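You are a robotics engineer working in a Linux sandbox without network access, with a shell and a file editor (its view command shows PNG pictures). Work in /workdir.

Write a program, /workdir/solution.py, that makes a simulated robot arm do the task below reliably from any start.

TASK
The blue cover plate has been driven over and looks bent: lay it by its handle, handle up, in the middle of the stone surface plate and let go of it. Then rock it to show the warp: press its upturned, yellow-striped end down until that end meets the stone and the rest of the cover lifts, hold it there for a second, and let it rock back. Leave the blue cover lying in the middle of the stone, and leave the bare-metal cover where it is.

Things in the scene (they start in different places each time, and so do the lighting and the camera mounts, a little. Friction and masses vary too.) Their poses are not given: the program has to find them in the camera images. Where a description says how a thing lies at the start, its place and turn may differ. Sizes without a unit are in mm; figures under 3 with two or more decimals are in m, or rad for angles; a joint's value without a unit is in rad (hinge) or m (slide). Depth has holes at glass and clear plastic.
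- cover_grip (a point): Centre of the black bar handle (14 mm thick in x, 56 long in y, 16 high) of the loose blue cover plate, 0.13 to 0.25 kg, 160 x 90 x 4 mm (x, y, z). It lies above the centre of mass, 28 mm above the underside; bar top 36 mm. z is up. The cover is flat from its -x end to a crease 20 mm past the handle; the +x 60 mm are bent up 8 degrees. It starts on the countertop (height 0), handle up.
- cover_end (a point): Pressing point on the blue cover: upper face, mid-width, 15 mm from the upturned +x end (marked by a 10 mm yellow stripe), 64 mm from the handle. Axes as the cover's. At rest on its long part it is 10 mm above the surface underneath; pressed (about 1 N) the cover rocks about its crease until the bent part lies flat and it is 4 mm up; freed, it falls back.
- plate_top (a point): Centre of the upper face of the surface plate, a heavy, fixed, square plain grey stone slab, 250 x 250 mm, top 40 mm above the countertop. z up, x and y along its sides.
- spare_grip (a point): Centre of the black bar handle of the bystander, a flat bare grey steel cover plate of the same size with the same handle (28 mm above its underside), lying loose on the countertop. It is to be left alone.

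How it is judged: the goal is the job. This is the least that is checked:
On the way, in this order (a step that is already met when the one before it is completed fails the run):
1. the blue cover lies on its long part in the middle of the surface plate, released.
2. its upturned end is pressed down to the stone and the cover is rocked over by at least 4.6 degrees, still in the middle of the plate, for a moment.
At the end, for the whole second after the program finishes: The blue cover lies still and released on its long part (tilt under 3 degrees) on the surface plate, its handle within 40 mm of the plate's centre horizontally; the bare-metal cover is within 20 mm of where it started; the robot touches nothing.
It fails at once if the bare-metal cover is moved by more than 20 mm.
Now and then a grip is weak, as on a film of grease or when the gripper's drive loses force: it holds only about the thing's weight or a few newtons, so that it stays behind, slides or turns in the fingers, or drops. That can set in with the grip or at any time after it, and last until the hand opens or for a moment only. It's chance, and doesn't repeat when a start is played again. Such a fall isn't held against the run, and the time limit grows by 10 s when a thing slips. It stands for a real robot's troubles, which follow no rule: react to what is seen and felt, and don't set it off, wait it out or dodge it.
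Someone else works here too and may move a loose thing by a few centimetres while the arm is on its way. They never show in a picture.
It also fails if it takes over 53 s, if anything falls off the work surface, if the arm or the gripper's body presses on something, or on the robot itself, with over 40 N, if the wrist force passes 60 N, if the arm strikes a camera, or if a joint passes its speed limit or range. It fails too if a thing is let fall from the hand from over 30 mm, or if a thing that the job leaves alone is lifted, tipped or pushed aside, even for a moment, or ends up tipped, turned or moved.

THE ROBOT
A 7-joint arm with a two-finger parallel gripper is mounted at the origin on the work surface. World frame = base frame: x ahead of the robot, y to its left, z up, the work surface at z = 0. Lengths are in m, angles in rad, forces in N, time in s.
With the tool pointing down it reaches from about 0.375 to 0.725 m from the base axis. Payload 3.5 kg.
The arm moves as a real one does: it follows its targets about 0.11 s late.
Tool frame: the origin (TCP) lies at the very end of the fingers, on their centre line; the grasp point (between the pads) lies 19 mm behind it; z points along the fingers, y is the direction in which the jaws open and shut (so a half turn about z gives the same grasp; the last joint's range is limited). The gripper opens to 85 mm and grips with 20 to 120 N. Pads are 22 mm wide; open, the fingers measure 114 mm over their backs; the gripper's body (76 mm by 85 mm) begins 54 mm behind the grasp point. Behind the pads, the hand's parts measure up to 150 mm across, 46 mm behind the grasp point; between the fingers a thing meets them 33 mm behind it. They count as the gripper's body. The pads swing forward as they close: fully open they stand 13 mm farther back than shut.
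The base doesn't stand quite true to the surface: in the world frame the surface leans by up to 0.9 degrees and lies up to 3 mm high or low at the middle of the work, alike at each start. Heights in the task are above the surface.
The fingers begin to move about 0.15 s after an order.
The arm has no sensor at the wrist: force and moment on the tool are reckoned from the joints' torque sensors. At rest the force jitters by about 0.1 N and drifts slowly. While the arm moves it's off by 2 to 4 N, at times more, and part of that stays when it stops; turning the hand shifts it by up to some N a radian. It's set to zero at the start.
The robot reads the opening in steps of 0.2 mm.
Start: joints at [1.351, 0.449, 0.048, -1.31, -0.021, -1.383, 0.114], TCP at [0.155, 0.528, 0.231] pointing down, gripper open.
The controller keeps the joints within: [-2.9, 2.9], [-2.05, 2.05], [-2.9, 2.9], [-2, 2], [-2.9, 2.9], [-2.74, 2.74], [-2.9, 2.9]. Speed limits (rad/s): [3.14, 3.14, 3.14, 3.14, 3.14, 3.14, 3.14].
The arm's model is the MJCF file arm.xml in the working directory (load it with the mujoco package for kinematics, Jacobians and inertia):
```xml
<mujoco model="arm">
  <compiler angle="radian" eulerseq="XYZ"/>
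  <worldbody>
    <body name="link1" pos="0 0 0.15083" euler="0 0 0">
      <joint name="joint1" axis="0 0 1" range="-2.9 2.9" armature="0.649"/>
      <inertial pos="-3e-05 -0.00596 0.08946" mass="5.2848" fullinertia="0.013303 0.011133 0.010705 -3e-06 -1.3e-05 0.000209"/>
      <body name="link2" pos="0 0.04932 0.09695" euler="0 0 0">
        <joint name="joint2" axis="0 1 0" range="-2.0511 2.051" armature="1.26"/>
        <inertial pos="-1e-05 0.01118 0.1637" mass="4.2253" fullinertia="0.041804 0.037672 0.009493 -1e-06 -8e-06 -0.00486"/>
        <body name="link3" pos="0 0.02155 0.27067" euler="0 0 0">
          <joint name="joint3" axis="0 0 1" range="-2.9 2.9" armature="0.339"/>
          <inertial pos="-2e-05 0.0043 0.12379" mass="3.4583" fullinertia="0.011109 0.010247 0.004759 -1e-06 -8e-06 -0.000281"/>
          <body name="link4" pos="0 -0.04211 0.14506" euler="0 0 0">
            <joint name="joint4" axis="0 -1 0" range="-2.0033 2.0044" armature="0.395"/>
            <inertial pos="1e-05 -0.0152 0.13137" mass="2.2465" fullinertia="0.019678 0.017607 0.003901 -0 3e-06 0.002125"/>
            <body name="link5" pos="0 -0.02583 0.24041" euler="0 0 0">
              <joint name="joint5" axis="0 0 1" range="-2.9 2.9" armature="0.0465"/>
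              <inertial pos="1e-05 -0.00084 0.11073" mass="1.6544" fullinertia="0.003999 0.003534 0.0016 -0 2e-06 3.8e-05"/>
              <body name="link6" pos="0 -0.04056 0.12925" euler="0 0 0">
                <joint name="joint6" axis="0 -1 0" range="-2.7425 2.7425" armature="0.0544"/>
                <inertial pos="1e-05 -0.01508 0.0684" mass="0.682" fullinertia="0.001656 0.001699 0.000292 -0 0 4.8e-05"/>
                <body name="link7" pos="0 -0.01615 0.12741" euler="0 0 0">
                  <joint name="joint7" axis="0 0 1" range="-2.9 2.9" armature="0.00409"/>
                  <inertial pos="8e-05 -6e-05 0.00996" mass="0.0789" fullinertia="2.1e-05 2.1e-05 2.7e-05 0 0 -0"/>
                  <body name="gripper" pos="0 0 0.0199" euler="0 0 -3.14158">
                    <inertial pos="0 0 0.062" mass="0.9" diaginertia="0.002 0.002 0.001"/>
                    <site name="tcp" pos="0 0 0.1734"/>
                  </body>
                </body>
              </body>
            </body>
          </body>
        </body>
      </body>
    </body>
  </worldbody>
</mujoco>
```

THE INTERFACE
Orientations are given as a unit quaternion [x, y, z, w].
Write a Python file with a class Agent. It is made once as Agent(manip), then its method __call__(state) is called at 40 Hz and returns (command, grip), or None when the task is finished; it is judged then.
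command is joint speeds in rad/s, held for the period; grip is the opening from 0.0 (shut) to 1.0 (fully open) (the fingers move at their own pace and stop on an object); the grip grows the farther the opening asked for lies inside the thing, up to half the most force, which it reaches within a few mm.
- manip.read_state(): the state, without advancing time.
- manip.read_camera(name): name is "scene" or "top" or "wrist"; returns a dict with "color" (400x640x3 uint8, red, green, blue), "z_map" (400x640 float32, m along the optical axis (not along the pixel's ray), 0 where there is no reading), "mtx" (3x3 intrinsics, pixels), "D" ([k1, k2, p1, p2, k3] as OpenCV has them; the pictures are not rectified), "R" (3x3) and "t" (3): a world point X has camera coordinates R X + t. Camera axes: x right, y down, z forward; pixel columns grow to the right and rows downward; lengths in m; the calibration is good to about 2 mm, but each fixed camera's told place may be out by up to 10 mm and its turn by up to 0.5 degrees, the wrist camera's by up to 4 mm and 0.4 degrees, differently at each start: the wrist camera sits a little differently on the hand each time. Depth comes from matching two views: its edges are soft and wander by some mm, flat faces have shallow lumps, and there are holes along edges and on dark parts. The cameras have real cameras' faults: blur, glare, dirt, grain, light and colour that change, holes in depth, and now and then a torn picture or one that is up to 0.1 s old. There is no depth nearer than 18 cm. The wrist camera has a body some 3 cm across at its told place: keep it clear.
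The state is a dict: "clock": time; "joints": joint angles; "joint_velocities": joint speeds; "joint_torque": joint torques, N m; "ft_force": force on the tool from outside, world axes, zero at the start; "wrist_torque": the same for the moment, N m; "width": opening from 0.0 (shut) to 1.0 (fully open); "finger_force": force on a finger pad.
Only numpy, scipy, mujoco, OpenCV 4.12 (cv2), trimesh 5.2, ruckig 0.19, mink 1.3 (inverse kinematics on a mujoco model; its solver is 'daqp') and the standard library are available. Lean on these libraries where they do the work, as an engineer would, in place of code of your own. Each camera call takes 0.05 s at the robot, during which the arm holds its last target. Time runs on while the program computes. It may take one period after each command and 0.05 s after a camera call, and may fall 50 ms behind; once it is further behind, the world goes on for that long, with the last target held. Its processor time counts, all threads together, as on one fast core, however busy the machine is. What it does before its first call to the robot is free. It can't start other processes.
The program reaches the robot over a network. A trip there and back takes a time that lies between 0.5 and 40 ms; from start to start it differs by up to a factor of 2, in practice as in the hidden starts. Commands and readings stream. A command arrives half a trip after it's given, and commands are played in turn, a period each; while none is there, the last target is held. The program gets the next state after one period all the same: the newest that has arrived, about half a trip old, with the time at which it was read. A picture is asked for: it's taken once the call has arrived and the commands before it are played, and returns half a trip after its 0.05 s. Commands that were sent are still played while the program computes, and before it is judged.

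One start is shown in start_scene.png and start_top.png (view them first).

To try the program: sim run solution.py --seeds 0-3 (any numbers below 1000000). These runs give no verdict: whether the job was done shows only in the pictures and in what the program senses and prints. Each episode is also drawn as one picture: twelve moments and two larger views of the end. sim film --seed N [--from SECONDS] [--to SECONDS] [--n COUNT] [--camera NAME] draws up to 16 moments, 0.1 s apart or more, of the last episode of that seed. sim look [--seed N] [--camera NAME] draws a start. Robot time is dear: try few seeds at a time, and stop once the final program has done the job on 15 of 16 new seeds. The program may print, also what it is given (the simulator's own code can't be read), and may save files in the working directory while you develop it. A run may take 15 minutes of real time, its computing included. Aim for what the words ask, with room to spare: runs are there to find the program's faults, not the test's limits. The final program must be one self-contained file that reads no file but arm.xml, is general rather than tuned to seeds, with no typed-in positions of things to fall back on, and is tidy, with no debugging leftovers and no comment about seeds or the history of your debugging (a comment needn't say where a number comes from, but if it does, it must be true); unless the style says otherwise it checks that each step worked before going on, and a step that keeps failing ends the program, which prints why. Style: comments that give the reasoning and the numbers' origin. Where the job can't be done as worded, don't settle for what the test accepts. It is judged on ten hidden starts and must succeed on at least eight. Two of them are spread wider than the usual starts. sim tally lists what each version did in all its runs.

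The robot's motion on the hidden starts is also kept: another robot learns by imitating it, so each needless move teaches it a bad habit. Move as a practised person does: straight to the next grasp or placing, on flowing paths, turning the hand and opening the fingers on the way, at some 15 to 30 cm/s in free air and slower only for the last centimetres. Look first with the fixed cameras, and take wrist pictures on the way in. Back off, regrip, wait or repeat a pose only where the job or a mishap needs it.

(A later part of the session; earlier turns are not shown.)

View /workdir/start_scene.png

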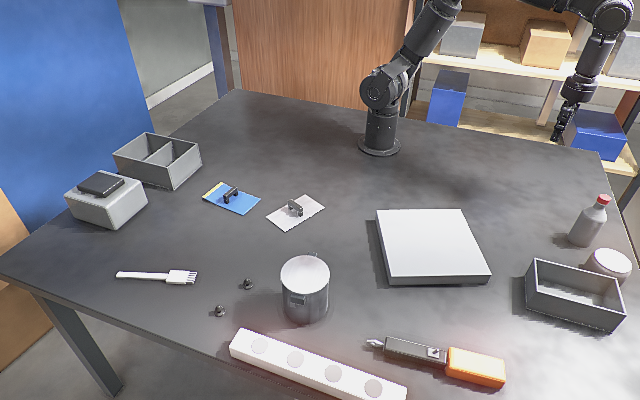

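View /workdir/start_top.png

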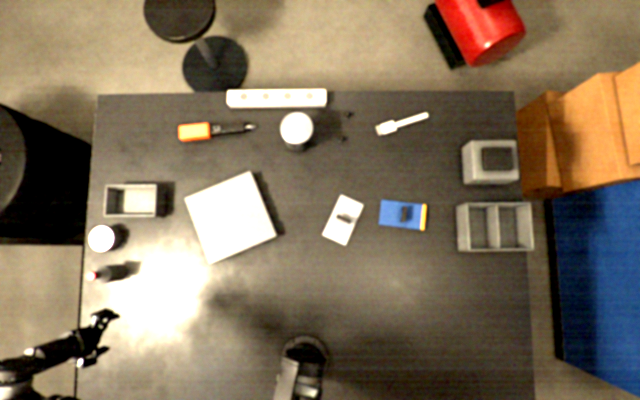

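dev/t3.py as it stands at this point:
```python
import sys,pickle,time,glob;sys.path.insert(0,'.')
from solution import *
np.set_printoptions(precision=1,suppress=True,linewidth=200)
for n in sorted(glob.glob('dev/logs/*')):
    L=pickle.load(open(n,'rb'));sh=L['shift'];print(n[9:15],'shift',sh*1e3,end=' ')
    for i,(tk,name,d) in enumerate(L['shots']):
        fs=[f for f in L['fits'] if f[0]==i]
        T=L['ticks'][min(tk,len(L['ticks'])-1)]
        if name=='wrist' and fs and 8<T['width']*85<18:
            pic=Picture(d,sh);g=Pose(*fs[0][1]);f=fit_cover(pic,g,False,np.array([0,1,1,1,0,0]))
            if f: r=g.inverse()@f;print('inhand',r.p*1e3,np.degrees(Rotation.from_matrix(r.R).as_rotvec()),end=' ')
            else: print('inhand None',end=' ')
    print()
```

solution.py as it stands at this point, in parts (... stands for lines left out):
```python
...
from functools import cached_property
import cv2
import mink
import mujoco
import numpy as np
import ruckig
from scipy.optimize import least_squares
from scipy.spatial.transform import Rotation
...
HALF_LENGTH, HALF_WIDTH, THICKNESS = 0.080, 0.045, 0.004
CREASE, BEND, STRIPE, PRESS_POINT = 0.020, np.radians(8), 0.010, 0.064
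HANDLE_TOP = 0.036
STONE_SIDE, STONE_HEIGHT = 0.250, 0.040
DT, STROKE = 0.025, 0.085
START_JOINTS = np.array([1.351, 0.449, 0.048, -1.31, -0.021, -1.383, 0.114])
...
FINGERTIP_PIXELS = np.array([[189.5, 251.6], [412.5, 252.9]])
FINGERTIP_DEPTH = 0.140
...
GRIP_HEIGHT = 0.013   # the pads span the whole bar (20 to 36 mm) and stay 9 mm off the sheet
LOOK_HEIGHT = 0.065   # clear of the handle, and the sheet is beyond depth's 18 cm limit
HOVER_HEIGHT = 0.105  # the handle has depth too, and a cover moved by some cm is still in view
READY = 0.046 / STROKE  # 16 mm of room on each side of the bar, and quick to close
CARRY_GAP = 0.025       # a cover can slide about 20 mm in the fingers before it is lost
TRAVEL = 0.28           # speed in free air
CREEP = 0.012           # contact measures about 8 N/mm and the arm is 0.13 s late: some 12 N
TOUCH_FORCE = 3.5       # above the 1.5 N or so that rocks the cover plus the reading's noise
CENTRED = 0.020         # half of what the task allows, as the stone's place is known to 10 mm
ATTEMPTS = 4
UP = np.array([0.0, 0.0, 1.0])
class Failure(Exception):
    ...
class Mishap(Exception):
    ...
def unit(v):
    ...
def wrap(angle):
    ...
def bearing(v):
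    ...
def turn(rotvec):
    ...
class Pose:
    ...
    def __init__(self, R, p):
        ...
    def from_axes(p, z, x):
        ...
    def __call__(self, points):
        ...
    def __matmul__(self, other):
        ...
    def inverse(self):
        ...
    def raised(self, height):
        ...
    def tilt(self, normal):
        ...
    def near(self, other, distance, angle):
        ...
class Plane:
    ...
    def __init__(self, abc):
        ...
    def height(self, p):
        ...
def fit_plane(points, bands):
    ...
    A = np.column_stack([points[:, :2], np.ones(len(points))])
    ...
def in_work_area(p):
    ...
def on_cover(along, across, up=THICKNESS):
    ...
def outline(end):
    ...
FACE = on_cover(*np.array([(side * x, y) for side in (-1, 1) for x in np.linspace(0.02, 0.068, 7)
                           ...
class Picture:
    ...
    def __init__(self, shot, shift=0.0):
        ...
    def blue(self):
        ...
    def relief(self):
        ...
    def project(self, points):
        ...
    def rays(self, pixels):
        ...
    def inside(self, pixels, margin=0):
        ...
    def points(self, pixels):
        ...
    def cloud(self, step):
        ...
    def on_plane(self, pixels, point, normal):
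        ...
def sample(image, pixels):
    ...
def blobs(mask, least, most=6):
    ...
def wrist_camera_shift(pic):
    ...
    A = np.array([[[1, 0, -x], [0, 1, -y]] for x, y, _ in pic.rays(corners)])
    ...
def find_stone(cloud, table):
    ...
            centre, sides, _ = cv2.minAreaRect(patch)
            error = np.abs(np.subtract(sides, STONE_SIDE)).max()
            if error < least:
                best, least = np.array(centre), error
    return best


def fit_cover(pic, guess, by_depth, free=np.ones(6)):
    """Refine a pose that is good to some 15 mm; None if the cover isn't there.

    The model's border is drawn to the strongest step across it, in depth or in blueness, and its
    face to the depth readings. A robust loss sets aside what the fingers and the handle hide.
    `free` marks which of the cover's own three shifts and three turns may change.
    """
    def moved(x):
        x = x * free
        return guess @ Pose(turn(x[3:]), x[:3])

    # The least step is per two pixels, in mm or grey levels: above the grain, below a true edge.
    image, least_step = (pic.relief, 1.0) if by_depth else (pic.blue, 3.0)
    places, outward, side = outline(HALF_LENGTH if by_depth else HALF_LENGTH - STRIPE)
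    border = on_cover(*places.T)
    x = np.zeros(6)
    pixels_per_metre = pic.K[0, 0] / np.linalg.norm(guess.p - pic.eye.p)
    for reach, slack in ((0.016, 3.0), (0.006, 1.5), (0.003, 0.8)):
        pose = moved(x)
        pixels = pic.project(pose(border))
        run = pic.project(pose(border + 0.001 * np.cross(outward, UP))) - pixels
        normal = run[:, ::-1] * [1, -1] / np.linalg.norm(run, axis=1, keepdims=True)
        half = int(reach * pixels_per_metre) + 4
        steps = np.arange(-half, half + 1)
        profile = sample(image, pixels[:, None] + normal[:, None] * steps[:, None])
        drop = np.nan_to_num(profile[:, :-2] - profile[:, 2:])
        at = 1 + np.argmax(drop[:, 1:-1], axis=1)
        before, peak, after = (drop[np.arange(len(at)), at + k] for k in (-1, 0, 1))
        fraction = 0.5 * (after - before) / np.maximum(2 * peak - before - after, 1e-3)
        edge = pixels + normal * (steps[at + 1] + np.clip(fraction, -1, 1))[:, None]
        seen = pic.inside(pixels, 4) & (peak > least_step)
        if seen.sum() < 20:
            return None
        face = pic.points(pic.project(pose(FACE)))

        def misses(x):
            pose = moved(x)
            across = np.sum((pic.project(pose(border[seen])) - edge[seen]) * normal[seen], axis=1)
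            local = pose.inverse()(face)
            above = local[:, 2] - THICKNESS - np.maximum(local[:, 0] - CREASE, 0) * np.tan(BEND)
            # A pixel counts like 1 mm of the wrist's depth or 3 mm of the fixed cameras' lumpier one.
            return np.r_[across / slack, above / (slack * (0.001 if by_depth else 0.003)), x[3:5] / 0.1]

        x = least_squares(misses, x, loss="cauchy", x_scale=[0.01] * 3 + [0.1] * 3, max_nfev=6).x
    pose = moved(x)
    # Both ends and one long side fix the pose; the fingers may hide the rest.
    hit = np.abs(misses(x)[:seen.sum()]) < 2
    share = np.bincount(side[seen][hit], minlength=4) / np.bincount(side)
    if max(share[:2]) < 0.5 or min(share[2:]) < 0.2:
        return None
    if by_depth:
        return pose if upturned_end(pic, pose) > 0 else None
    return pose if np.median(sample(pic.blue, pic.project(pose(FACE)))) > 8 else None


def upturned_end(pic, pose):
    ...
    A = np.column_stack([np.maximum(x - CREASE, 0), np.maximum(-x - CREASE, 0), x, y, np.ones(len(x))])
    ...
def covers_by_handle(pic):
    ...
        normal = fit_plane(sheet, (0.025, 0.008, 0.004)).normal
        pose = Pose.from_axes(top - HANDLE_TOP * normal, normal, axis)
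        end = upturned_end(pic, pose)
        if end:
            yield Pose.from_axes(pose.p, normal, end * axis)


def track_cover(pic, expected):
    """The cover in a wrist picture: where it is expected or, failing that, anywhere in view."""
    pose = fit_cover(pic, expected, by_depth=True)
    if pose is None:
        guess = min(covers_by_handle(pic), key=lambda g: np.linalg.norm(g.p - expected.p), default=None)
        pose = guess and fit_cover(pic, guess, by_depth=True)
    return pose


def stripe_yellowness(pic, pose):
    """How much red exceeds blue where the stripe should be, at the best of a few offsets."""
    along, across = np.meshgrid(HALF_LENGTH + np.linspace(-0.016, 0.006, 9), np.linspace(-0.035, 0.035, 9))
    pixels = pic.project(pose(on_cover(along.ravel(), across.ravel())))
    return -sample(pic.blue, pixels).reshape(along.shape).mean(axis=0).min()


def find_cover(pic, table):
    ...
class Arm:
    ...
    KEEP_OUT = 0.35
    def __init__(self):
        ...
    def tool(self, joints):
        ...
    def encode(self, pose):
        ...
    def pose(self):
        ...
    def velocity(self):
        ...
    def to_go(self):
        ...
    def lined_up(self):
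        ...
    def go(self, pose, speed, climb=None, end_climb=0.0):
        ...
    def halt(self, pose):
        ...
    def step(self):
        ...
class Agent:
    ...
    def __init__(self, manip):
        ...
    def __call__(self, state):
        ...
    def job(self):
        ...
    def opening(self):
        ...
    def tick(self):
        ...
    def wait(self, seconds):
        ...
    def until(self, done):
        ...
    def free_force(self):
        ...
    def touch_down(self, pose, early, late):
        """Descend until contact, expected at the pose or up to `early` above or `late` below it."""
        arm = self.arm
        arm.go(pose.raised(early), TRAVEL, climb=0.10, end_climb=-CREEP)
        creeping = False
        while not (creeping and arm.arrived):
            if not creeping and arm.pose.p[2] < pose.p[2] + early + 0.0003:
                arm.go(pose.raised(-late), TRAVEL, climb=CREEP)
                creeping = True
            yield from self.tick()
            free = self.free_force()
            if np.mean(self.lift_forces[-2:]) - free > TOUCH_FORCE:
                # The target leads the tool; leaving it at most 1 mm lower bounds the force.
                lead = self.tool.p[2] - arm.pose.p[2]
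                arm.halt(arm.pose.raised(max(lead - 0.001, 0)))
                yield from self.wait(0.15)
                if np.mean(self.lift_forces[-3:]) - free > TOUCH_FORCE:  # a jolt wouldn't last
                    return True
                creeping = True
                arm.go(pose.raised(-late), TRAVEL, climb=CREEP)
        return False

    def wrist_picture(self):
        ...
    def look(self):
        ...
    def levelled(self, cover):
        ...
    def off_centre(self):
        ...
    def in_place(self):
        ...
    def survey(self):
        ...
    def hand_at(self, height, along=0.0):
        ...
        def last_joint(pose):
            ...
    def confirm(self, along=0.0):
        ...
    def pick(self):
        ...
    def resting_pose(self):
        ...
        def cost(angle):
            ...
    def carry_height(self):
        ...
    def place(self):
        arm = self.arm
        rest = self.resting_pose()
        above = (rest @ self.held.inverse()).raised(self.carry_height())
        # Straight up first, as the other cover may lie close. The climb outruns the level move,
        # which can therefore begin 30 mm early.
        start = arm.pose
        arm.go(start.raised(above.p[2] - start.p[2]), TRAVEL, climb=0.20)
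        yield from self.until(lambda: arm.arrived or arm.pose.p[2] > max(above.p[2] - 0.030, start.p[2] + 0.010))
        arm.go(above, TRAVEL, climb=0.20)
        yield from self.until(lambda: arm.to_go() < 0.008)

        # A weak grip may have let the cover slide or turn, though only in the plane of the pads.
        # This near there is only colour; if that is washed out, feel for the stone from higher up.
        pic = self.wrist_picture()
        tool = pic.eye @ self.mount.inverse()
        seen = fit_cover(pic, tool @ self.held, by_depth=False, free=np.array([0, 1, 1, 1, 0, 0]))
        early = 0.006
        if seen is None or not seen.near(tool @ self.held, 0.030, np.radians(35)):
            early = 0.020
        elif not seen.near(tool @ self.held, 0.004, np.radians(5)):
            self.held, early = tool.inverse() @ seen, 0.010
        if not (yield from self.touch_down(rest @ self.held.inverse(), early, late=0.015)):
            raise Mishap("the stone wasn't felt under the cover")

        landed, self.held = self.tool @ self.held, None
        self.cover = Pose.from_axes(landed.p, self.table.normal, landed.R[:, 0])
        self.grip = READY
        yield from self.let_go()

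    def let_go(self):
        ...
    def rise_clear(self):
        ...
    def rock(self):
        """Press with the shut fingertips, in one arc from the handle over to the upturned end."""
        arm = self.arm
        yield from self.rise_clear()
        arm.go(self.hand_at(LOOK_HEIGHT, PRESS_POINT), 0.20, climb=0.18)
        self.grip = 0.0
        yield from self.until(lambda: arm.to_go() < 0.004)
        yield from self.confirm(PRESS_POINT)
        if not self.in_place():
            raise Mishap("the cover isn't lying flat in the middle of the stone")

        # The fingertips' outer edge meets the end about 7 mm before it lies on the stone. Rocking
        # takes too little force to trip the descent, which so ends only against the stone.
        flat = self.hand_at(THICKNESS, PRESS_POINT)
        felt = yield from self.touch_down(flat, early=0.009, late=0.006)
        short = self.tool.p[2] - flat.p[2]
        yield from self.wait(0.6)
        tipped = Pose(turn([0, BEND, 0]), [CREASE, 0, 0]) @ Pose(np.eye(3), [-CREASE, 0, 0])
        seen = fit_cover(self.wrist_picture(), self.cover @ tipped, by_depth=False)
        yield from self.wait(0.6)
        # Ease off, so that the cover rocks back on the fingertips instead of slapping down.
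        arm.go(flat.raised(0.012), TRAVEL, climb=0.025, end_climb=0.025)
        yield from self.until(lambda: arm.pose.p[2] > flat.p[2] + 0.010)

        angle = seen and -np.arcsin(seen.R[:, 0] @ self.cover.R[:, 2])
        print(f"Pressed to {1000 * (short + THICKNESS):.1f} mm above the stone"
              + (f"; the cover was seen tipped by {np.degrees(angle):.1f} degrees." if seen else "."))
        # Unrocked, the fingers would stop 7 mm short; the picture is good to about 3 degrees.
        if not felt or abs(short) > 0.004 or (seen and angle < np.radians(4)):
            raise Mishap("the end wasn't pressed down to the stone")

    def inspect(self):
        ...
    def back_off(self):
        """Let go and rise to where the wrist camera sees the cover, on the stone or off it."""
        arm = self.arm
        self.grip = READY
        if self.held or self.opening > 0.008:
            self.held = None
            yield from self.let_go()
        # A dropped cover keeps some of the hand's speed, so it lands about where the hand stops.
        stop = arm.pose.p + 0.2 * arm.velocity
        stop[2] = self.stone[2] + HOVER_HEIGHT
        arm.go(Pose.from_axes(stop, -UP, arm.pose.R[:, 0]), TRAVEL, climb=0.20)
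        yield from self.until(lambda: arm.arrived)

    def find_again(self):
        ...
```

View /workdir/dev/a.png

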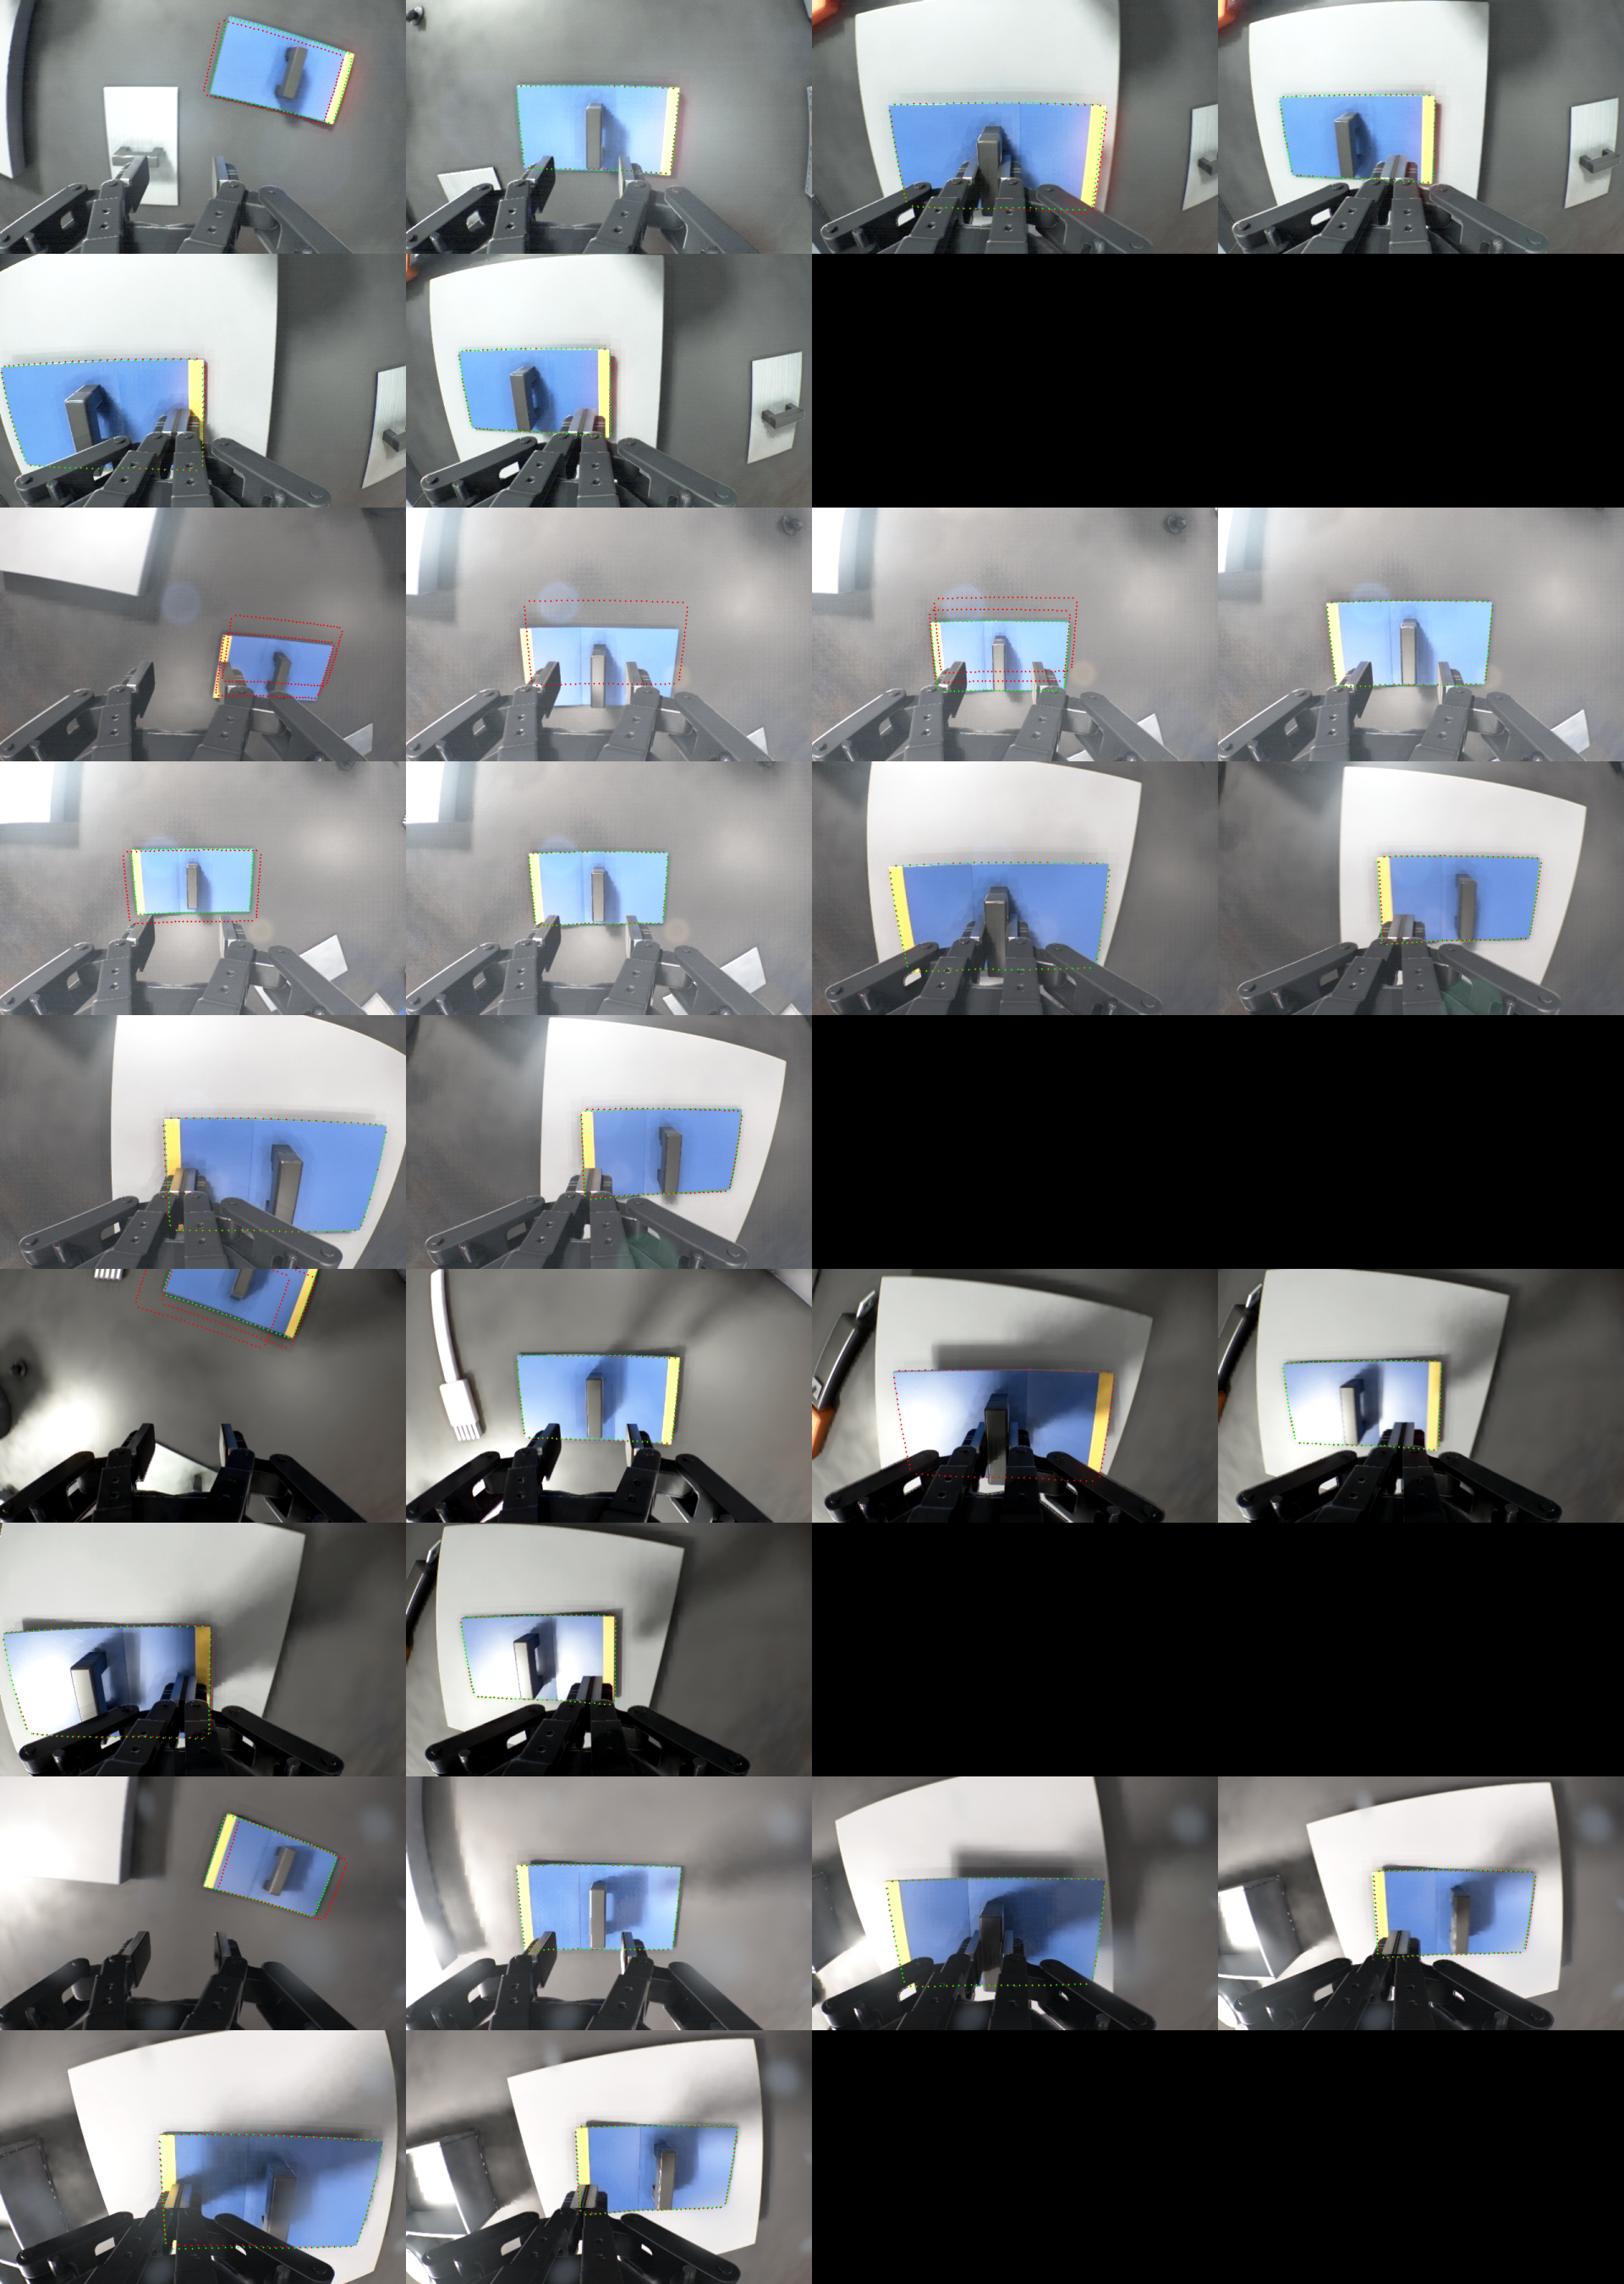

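```bash
cd /workdir; python - <<'E'
s=open('solution.py').read()
old=s[s.index("def track_cover"):s.index("def stripe_yellowness")]
s=s.replace(old,'''def slid_cover(pic, expected):
    """The pose, slid up to 50 mm each way, whose border best matches steps down in the depth."""
    places, outward, _ = outline(HALF_LENGTH)
    slides = np.mgrid[-0.05:0.051:0.005, -0.05:0.051:0.005, 0:1].reshape(3, -1).T
    border = on_cover(*places[::2].T) + slides[:, None]
    inner, outer = (sample(pic.relief, pic.project(expected(border + gap * outward[::2]).reshape(-1, 3)))
                    for gap in (-0.004, 0.004))
    score = (inner - outer > 2.5).reshape(len(slides), -1).sum(axis=1)  # the sheet's step is 4 mm
    return expected @ Pose(np.eye(3), slides[np.argmax(score)])


def track_cover(pic, expected):
    """The cover in a wrist picture: where expected, slid a little or, failing that, anywhere."""
    def guesses():
        yield expected
        yield slid_cover(pic, expected)
        yield from covers_by_handle(pic)

    return next(filter(None, (fit_cover(pic, guess, by_depth=True) for guess in guesses())), None)


''')
open('solution.py','w').write(s)
E
cat > dev/t4.py <<'E'
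import sys,pickle,time,glob;sys.path.insert(0,'.')
from solution import *
np.set_printoptions(precision=1,suppress=True,linewidth=200)
rng=np.random.default_rng(0);res=[]
def rel(g,f):
    if not f: return 'None'
    r=g.inverse()@f;return f"{r.p*1e3}{np.degrees(Rotation.from_matrix(r.R).as_rotvec())}"
for n in sorted(glob.glob('dev/logs/*')):
    L=pickle.load(open(n,'rb'));sh=L['shift'];print(n[9:15],end=' ')
    for i,(tk,name,d) in enumerate(L['shots']):
        fs=[f for f in L['fits'] if f[0]==i]
        T=L['ticks'][min(tk,len(L['ticks'])-1)]
        if name!='wrist' or not fs: continue
        pic=Picture(d,sh);g=Pose(*fs[0][1])
        if 8<T['width']*85<18 and T['finger_force']>30: print('IN',rel(g,fit_cover(pic,g,False,np.array([1,1,1,1,0,0]))),end=' ')
        elif T['width']<.01 and T['tool'][2]<.06: print('ROCK',rel(g,fit_cover(pic,g,False,np.array([1,1,0,0,1,1]))),end=' ')
        elif fs[-1][2]:
            tr=Pose(*fs[-1][2])
            for k in range(4):
                a=rng.uniform(0,7);e=Pose(turn(rng.uniform(-.15,.15)*UP)@tr.R,tr.p+rng.uniform(.015,.045)*np.array([np.cos(a),np.sin(a),0]))
                t=time.time();f=track_cover(pic,e);res.append((np.linalg.norm(f.p-tr.p)*1e3 if f else -1,time.time()-t))
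        else: print('[was lost:',rel(g,track_cover(pic,g)),']',end=' ')
    print()
r=np.array(res);print(len(r),'lost',(r[:,0]<0).sum(),'bad',np.sort(r[r[:,0]>1.5,0]),'ms',np.percentile(r[:,1],[50,90,100])*1e3)
E
python dev/t4.py
```

```text
445256 IN [-1.  -0.  -0.9][-0.3 -0.   0. ] ROCK [-0.8 -0.8  0. ][ 0.  -0.9  0.1] 
445264 IN [ 0.1  0.4 -1.4][-0.3 -0.  -0. ] ROCK [-0.8  0.3  0. ][ 0.  -0.6 -0.2] 
445302 IN [-1.4 -0.6 -1.6][-1.2  0.   0. ] ROCK [-0.6  0.1  0. ][ 0.  -1.1  0.1] 
445306 IN [ 0.7  0.3 -1.1][ 0.7  0.  -0. ] ROCK [-1.3  0.1  0. ][ 0.  -1.8 -0.2] 
446551 IN [ 0.6  0.2 -0.2][0.9 0.  0. ] ROCK [-0.9  0.1  0. ][ 0.  -0.6 -0. ] 
446615 IN [ 0.6  0.5 -1.2][ 0.9  0.  -0. ] ROCK [-1.3  0.2  0. ][ 0.  -2.  -0.1] 
451664 IN [ 1.   0.4 -0.9][ 0.6 -0.  -0. ] ROCK [-1.2  0.   0. ][ 0.  -1.6 -0.3] 
451700 IN [ 0.3  0.4 -0.5][1.3 0.  0. ] ROCK [-0.7  0.1 -0. ][-0.  -0.5 -0.2] 
452120 IN [-1.2 -0.1 -1. ][-0.2 -0.  -0. ] ROCK [-0.7  0.4  0. ][ 0.  -0.9 -0. ] 
453514 [was lost: None ] [was lost: [ 7.  26.8 -0. ][-0.   0.1 -0.4] ] IN [ 0.5  0.5 -0.9][ 0.6 -0.  -0. ] ROCK [-1.   0.1  0. ][-0.  -0.9 -0.3] 
453666 IN [0.4 0.2 0.3][ 1.2  0.  -0. ] ROCK [-0.4  0.1  0. ][ 0.  -0.2  0.1] 
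454040 [was lost: None ] IN [-1.5 -0.1 -1.1][-0.6  0.   0. ] ROCK [-0.7 -0.1  0. ][-0.  -0.9  0.3] 
454538 IN [-1.3  0.  -0.7][-0.5  0.   0. ] ROCK [-0.8 -0.4 -0. ][ 0.  -0.4 -0.3] 
455676 IN [-1.  -0.2 -0.4][ 0.2 -0.   0. ] ROCK [-1.  -0.4  0. ][-0.  -0.9 -0. ] 
455870 IN [-1.  -0.2 -0.4][ 0.2 -0.   0. ] ROCK [-1.  -0.4  0. ][-0.  -0.9 -0. ] 
248 lost 0 bad [] ms [22.1 34.5 52. ]
```

```bash
cd /workdir; python - <<'E'
s=open('solution.py').read()
def rep(a,b):
    global s
    assert s.count(a)==1,a
    s=s.replace(a,b)
rep("""        # A weak grip may have let the cover slide or turn, though only in the plane of the pads.
        # This near there is only colour; if that is washed out, feel for the stone from higher up.
""","""        # A weak grip may have let the cover slide, or turn about the jaws' axis. This near there
        # is only colour; if that is washed out, feel for the stone from higher up.
""")
rep("free=np.array([0, 1, 1, 1, 0, 0])","free=(1, 1, 1, 1, 0, 0)")
rep("free=np.ones(6)","free=(1, 1, 1, 1, 1, 1)")
rep("self.cover @ tipped, by_depth=False)","self.cover @ tipped, by_depth=False, free=(1, 1, 0, 0, 1, 1))")
rep("the picture is good to about 3 degrees","the picture is good to about 2 degrees")
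rep("""  # a jolt wouldn't last
""","""  # a jolt wouldn't last
                    # The servo would wind the force up for as long as any lead remained.
                    arm.halt(arm.pose.raised(self.tool.p[2] - arm.pose.p[2]))
""")
rep('''        """Let go and rise to where the wrist camera sees the cover, on the stone or off it."""''','''        """Let go and rise to where the wrist camera can search for the cover."""''')
rep("""        stop[2] = self.stone[2] + HOVER_HEIGHT
""","""        by_stone = np.linalg.norm((stop - self.stone)[:2]) < STONE_SIDE
        stop[2] = self.stone[2] + HOVER_HEIGHT - (0 if by_stone else STONE_HEIGHT)
""")
open('solution.py','w').write(s)
E
cat > dev/inject.py <<'E'

_A2 = Agent
class Agent(_A2):
    t0 = None
    def __call__(s, st):
        r = super().__call__(st)
        if r and s.t0 is None and s.held and np.linalg.norm((s.tool.p - s.stone)[:2]) < DROP_AT and s.tool.p[2] > 0.07:
            s.t0 = st['clock']; print('injected at', s.t0)
        if r and s.t0 and st['clock'] < s.t0 + 0.12:
            return r[0], 0.3
        return r
E
for p in "0.22 2" "0.14 4"; do set -- $p; (cat solution.py dev/log.py dev/inject.py; echo "DROP_AT=$1") > dev/try.py; sim run dev/try.py --seeds $2; done
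```

```text
seed 2: ran (19.97 s)
  peaks (forces smoothed over 0.04 s; joint_speed as a share of its limit): {'wrist_N': 9.13, 'joint_speed': 0.27}; upsets: ['cover was moved 19 mm at 2.9 s']
  printed:
    injected at 6.5833
    7.0 s: the cover slipped out of the fingers.
    Pressed to 3.7 mm above the stone; the cover was seen tipped by 7.4 degrees.
    Done: the cover was rocked and lies 1 mm from the stone's centre.
    log 464622
seed 2 drawn, picture: /workdir/pics/film_28_2.png
1 run
seed 4: ran (19.09 s)
  peaks (forces smoothed over 0.04 s; joint_speed as a share of its limit): {'wrist_N': 10.5, 'joint_speed': 0.26}
  printed:
    injected at 7.1833
    7.6 s: the cover slipped out of the fingers.
    Pressed to 3.6 mm above the stone; the cover was seen tipped by 6.0 degrees.
    Done: the cover was rocked and lies 1 mm from the stone's centre.
    log 467168
seed 4 drawn, picture: /workdir/pics/film_29_4.png
1 run
```

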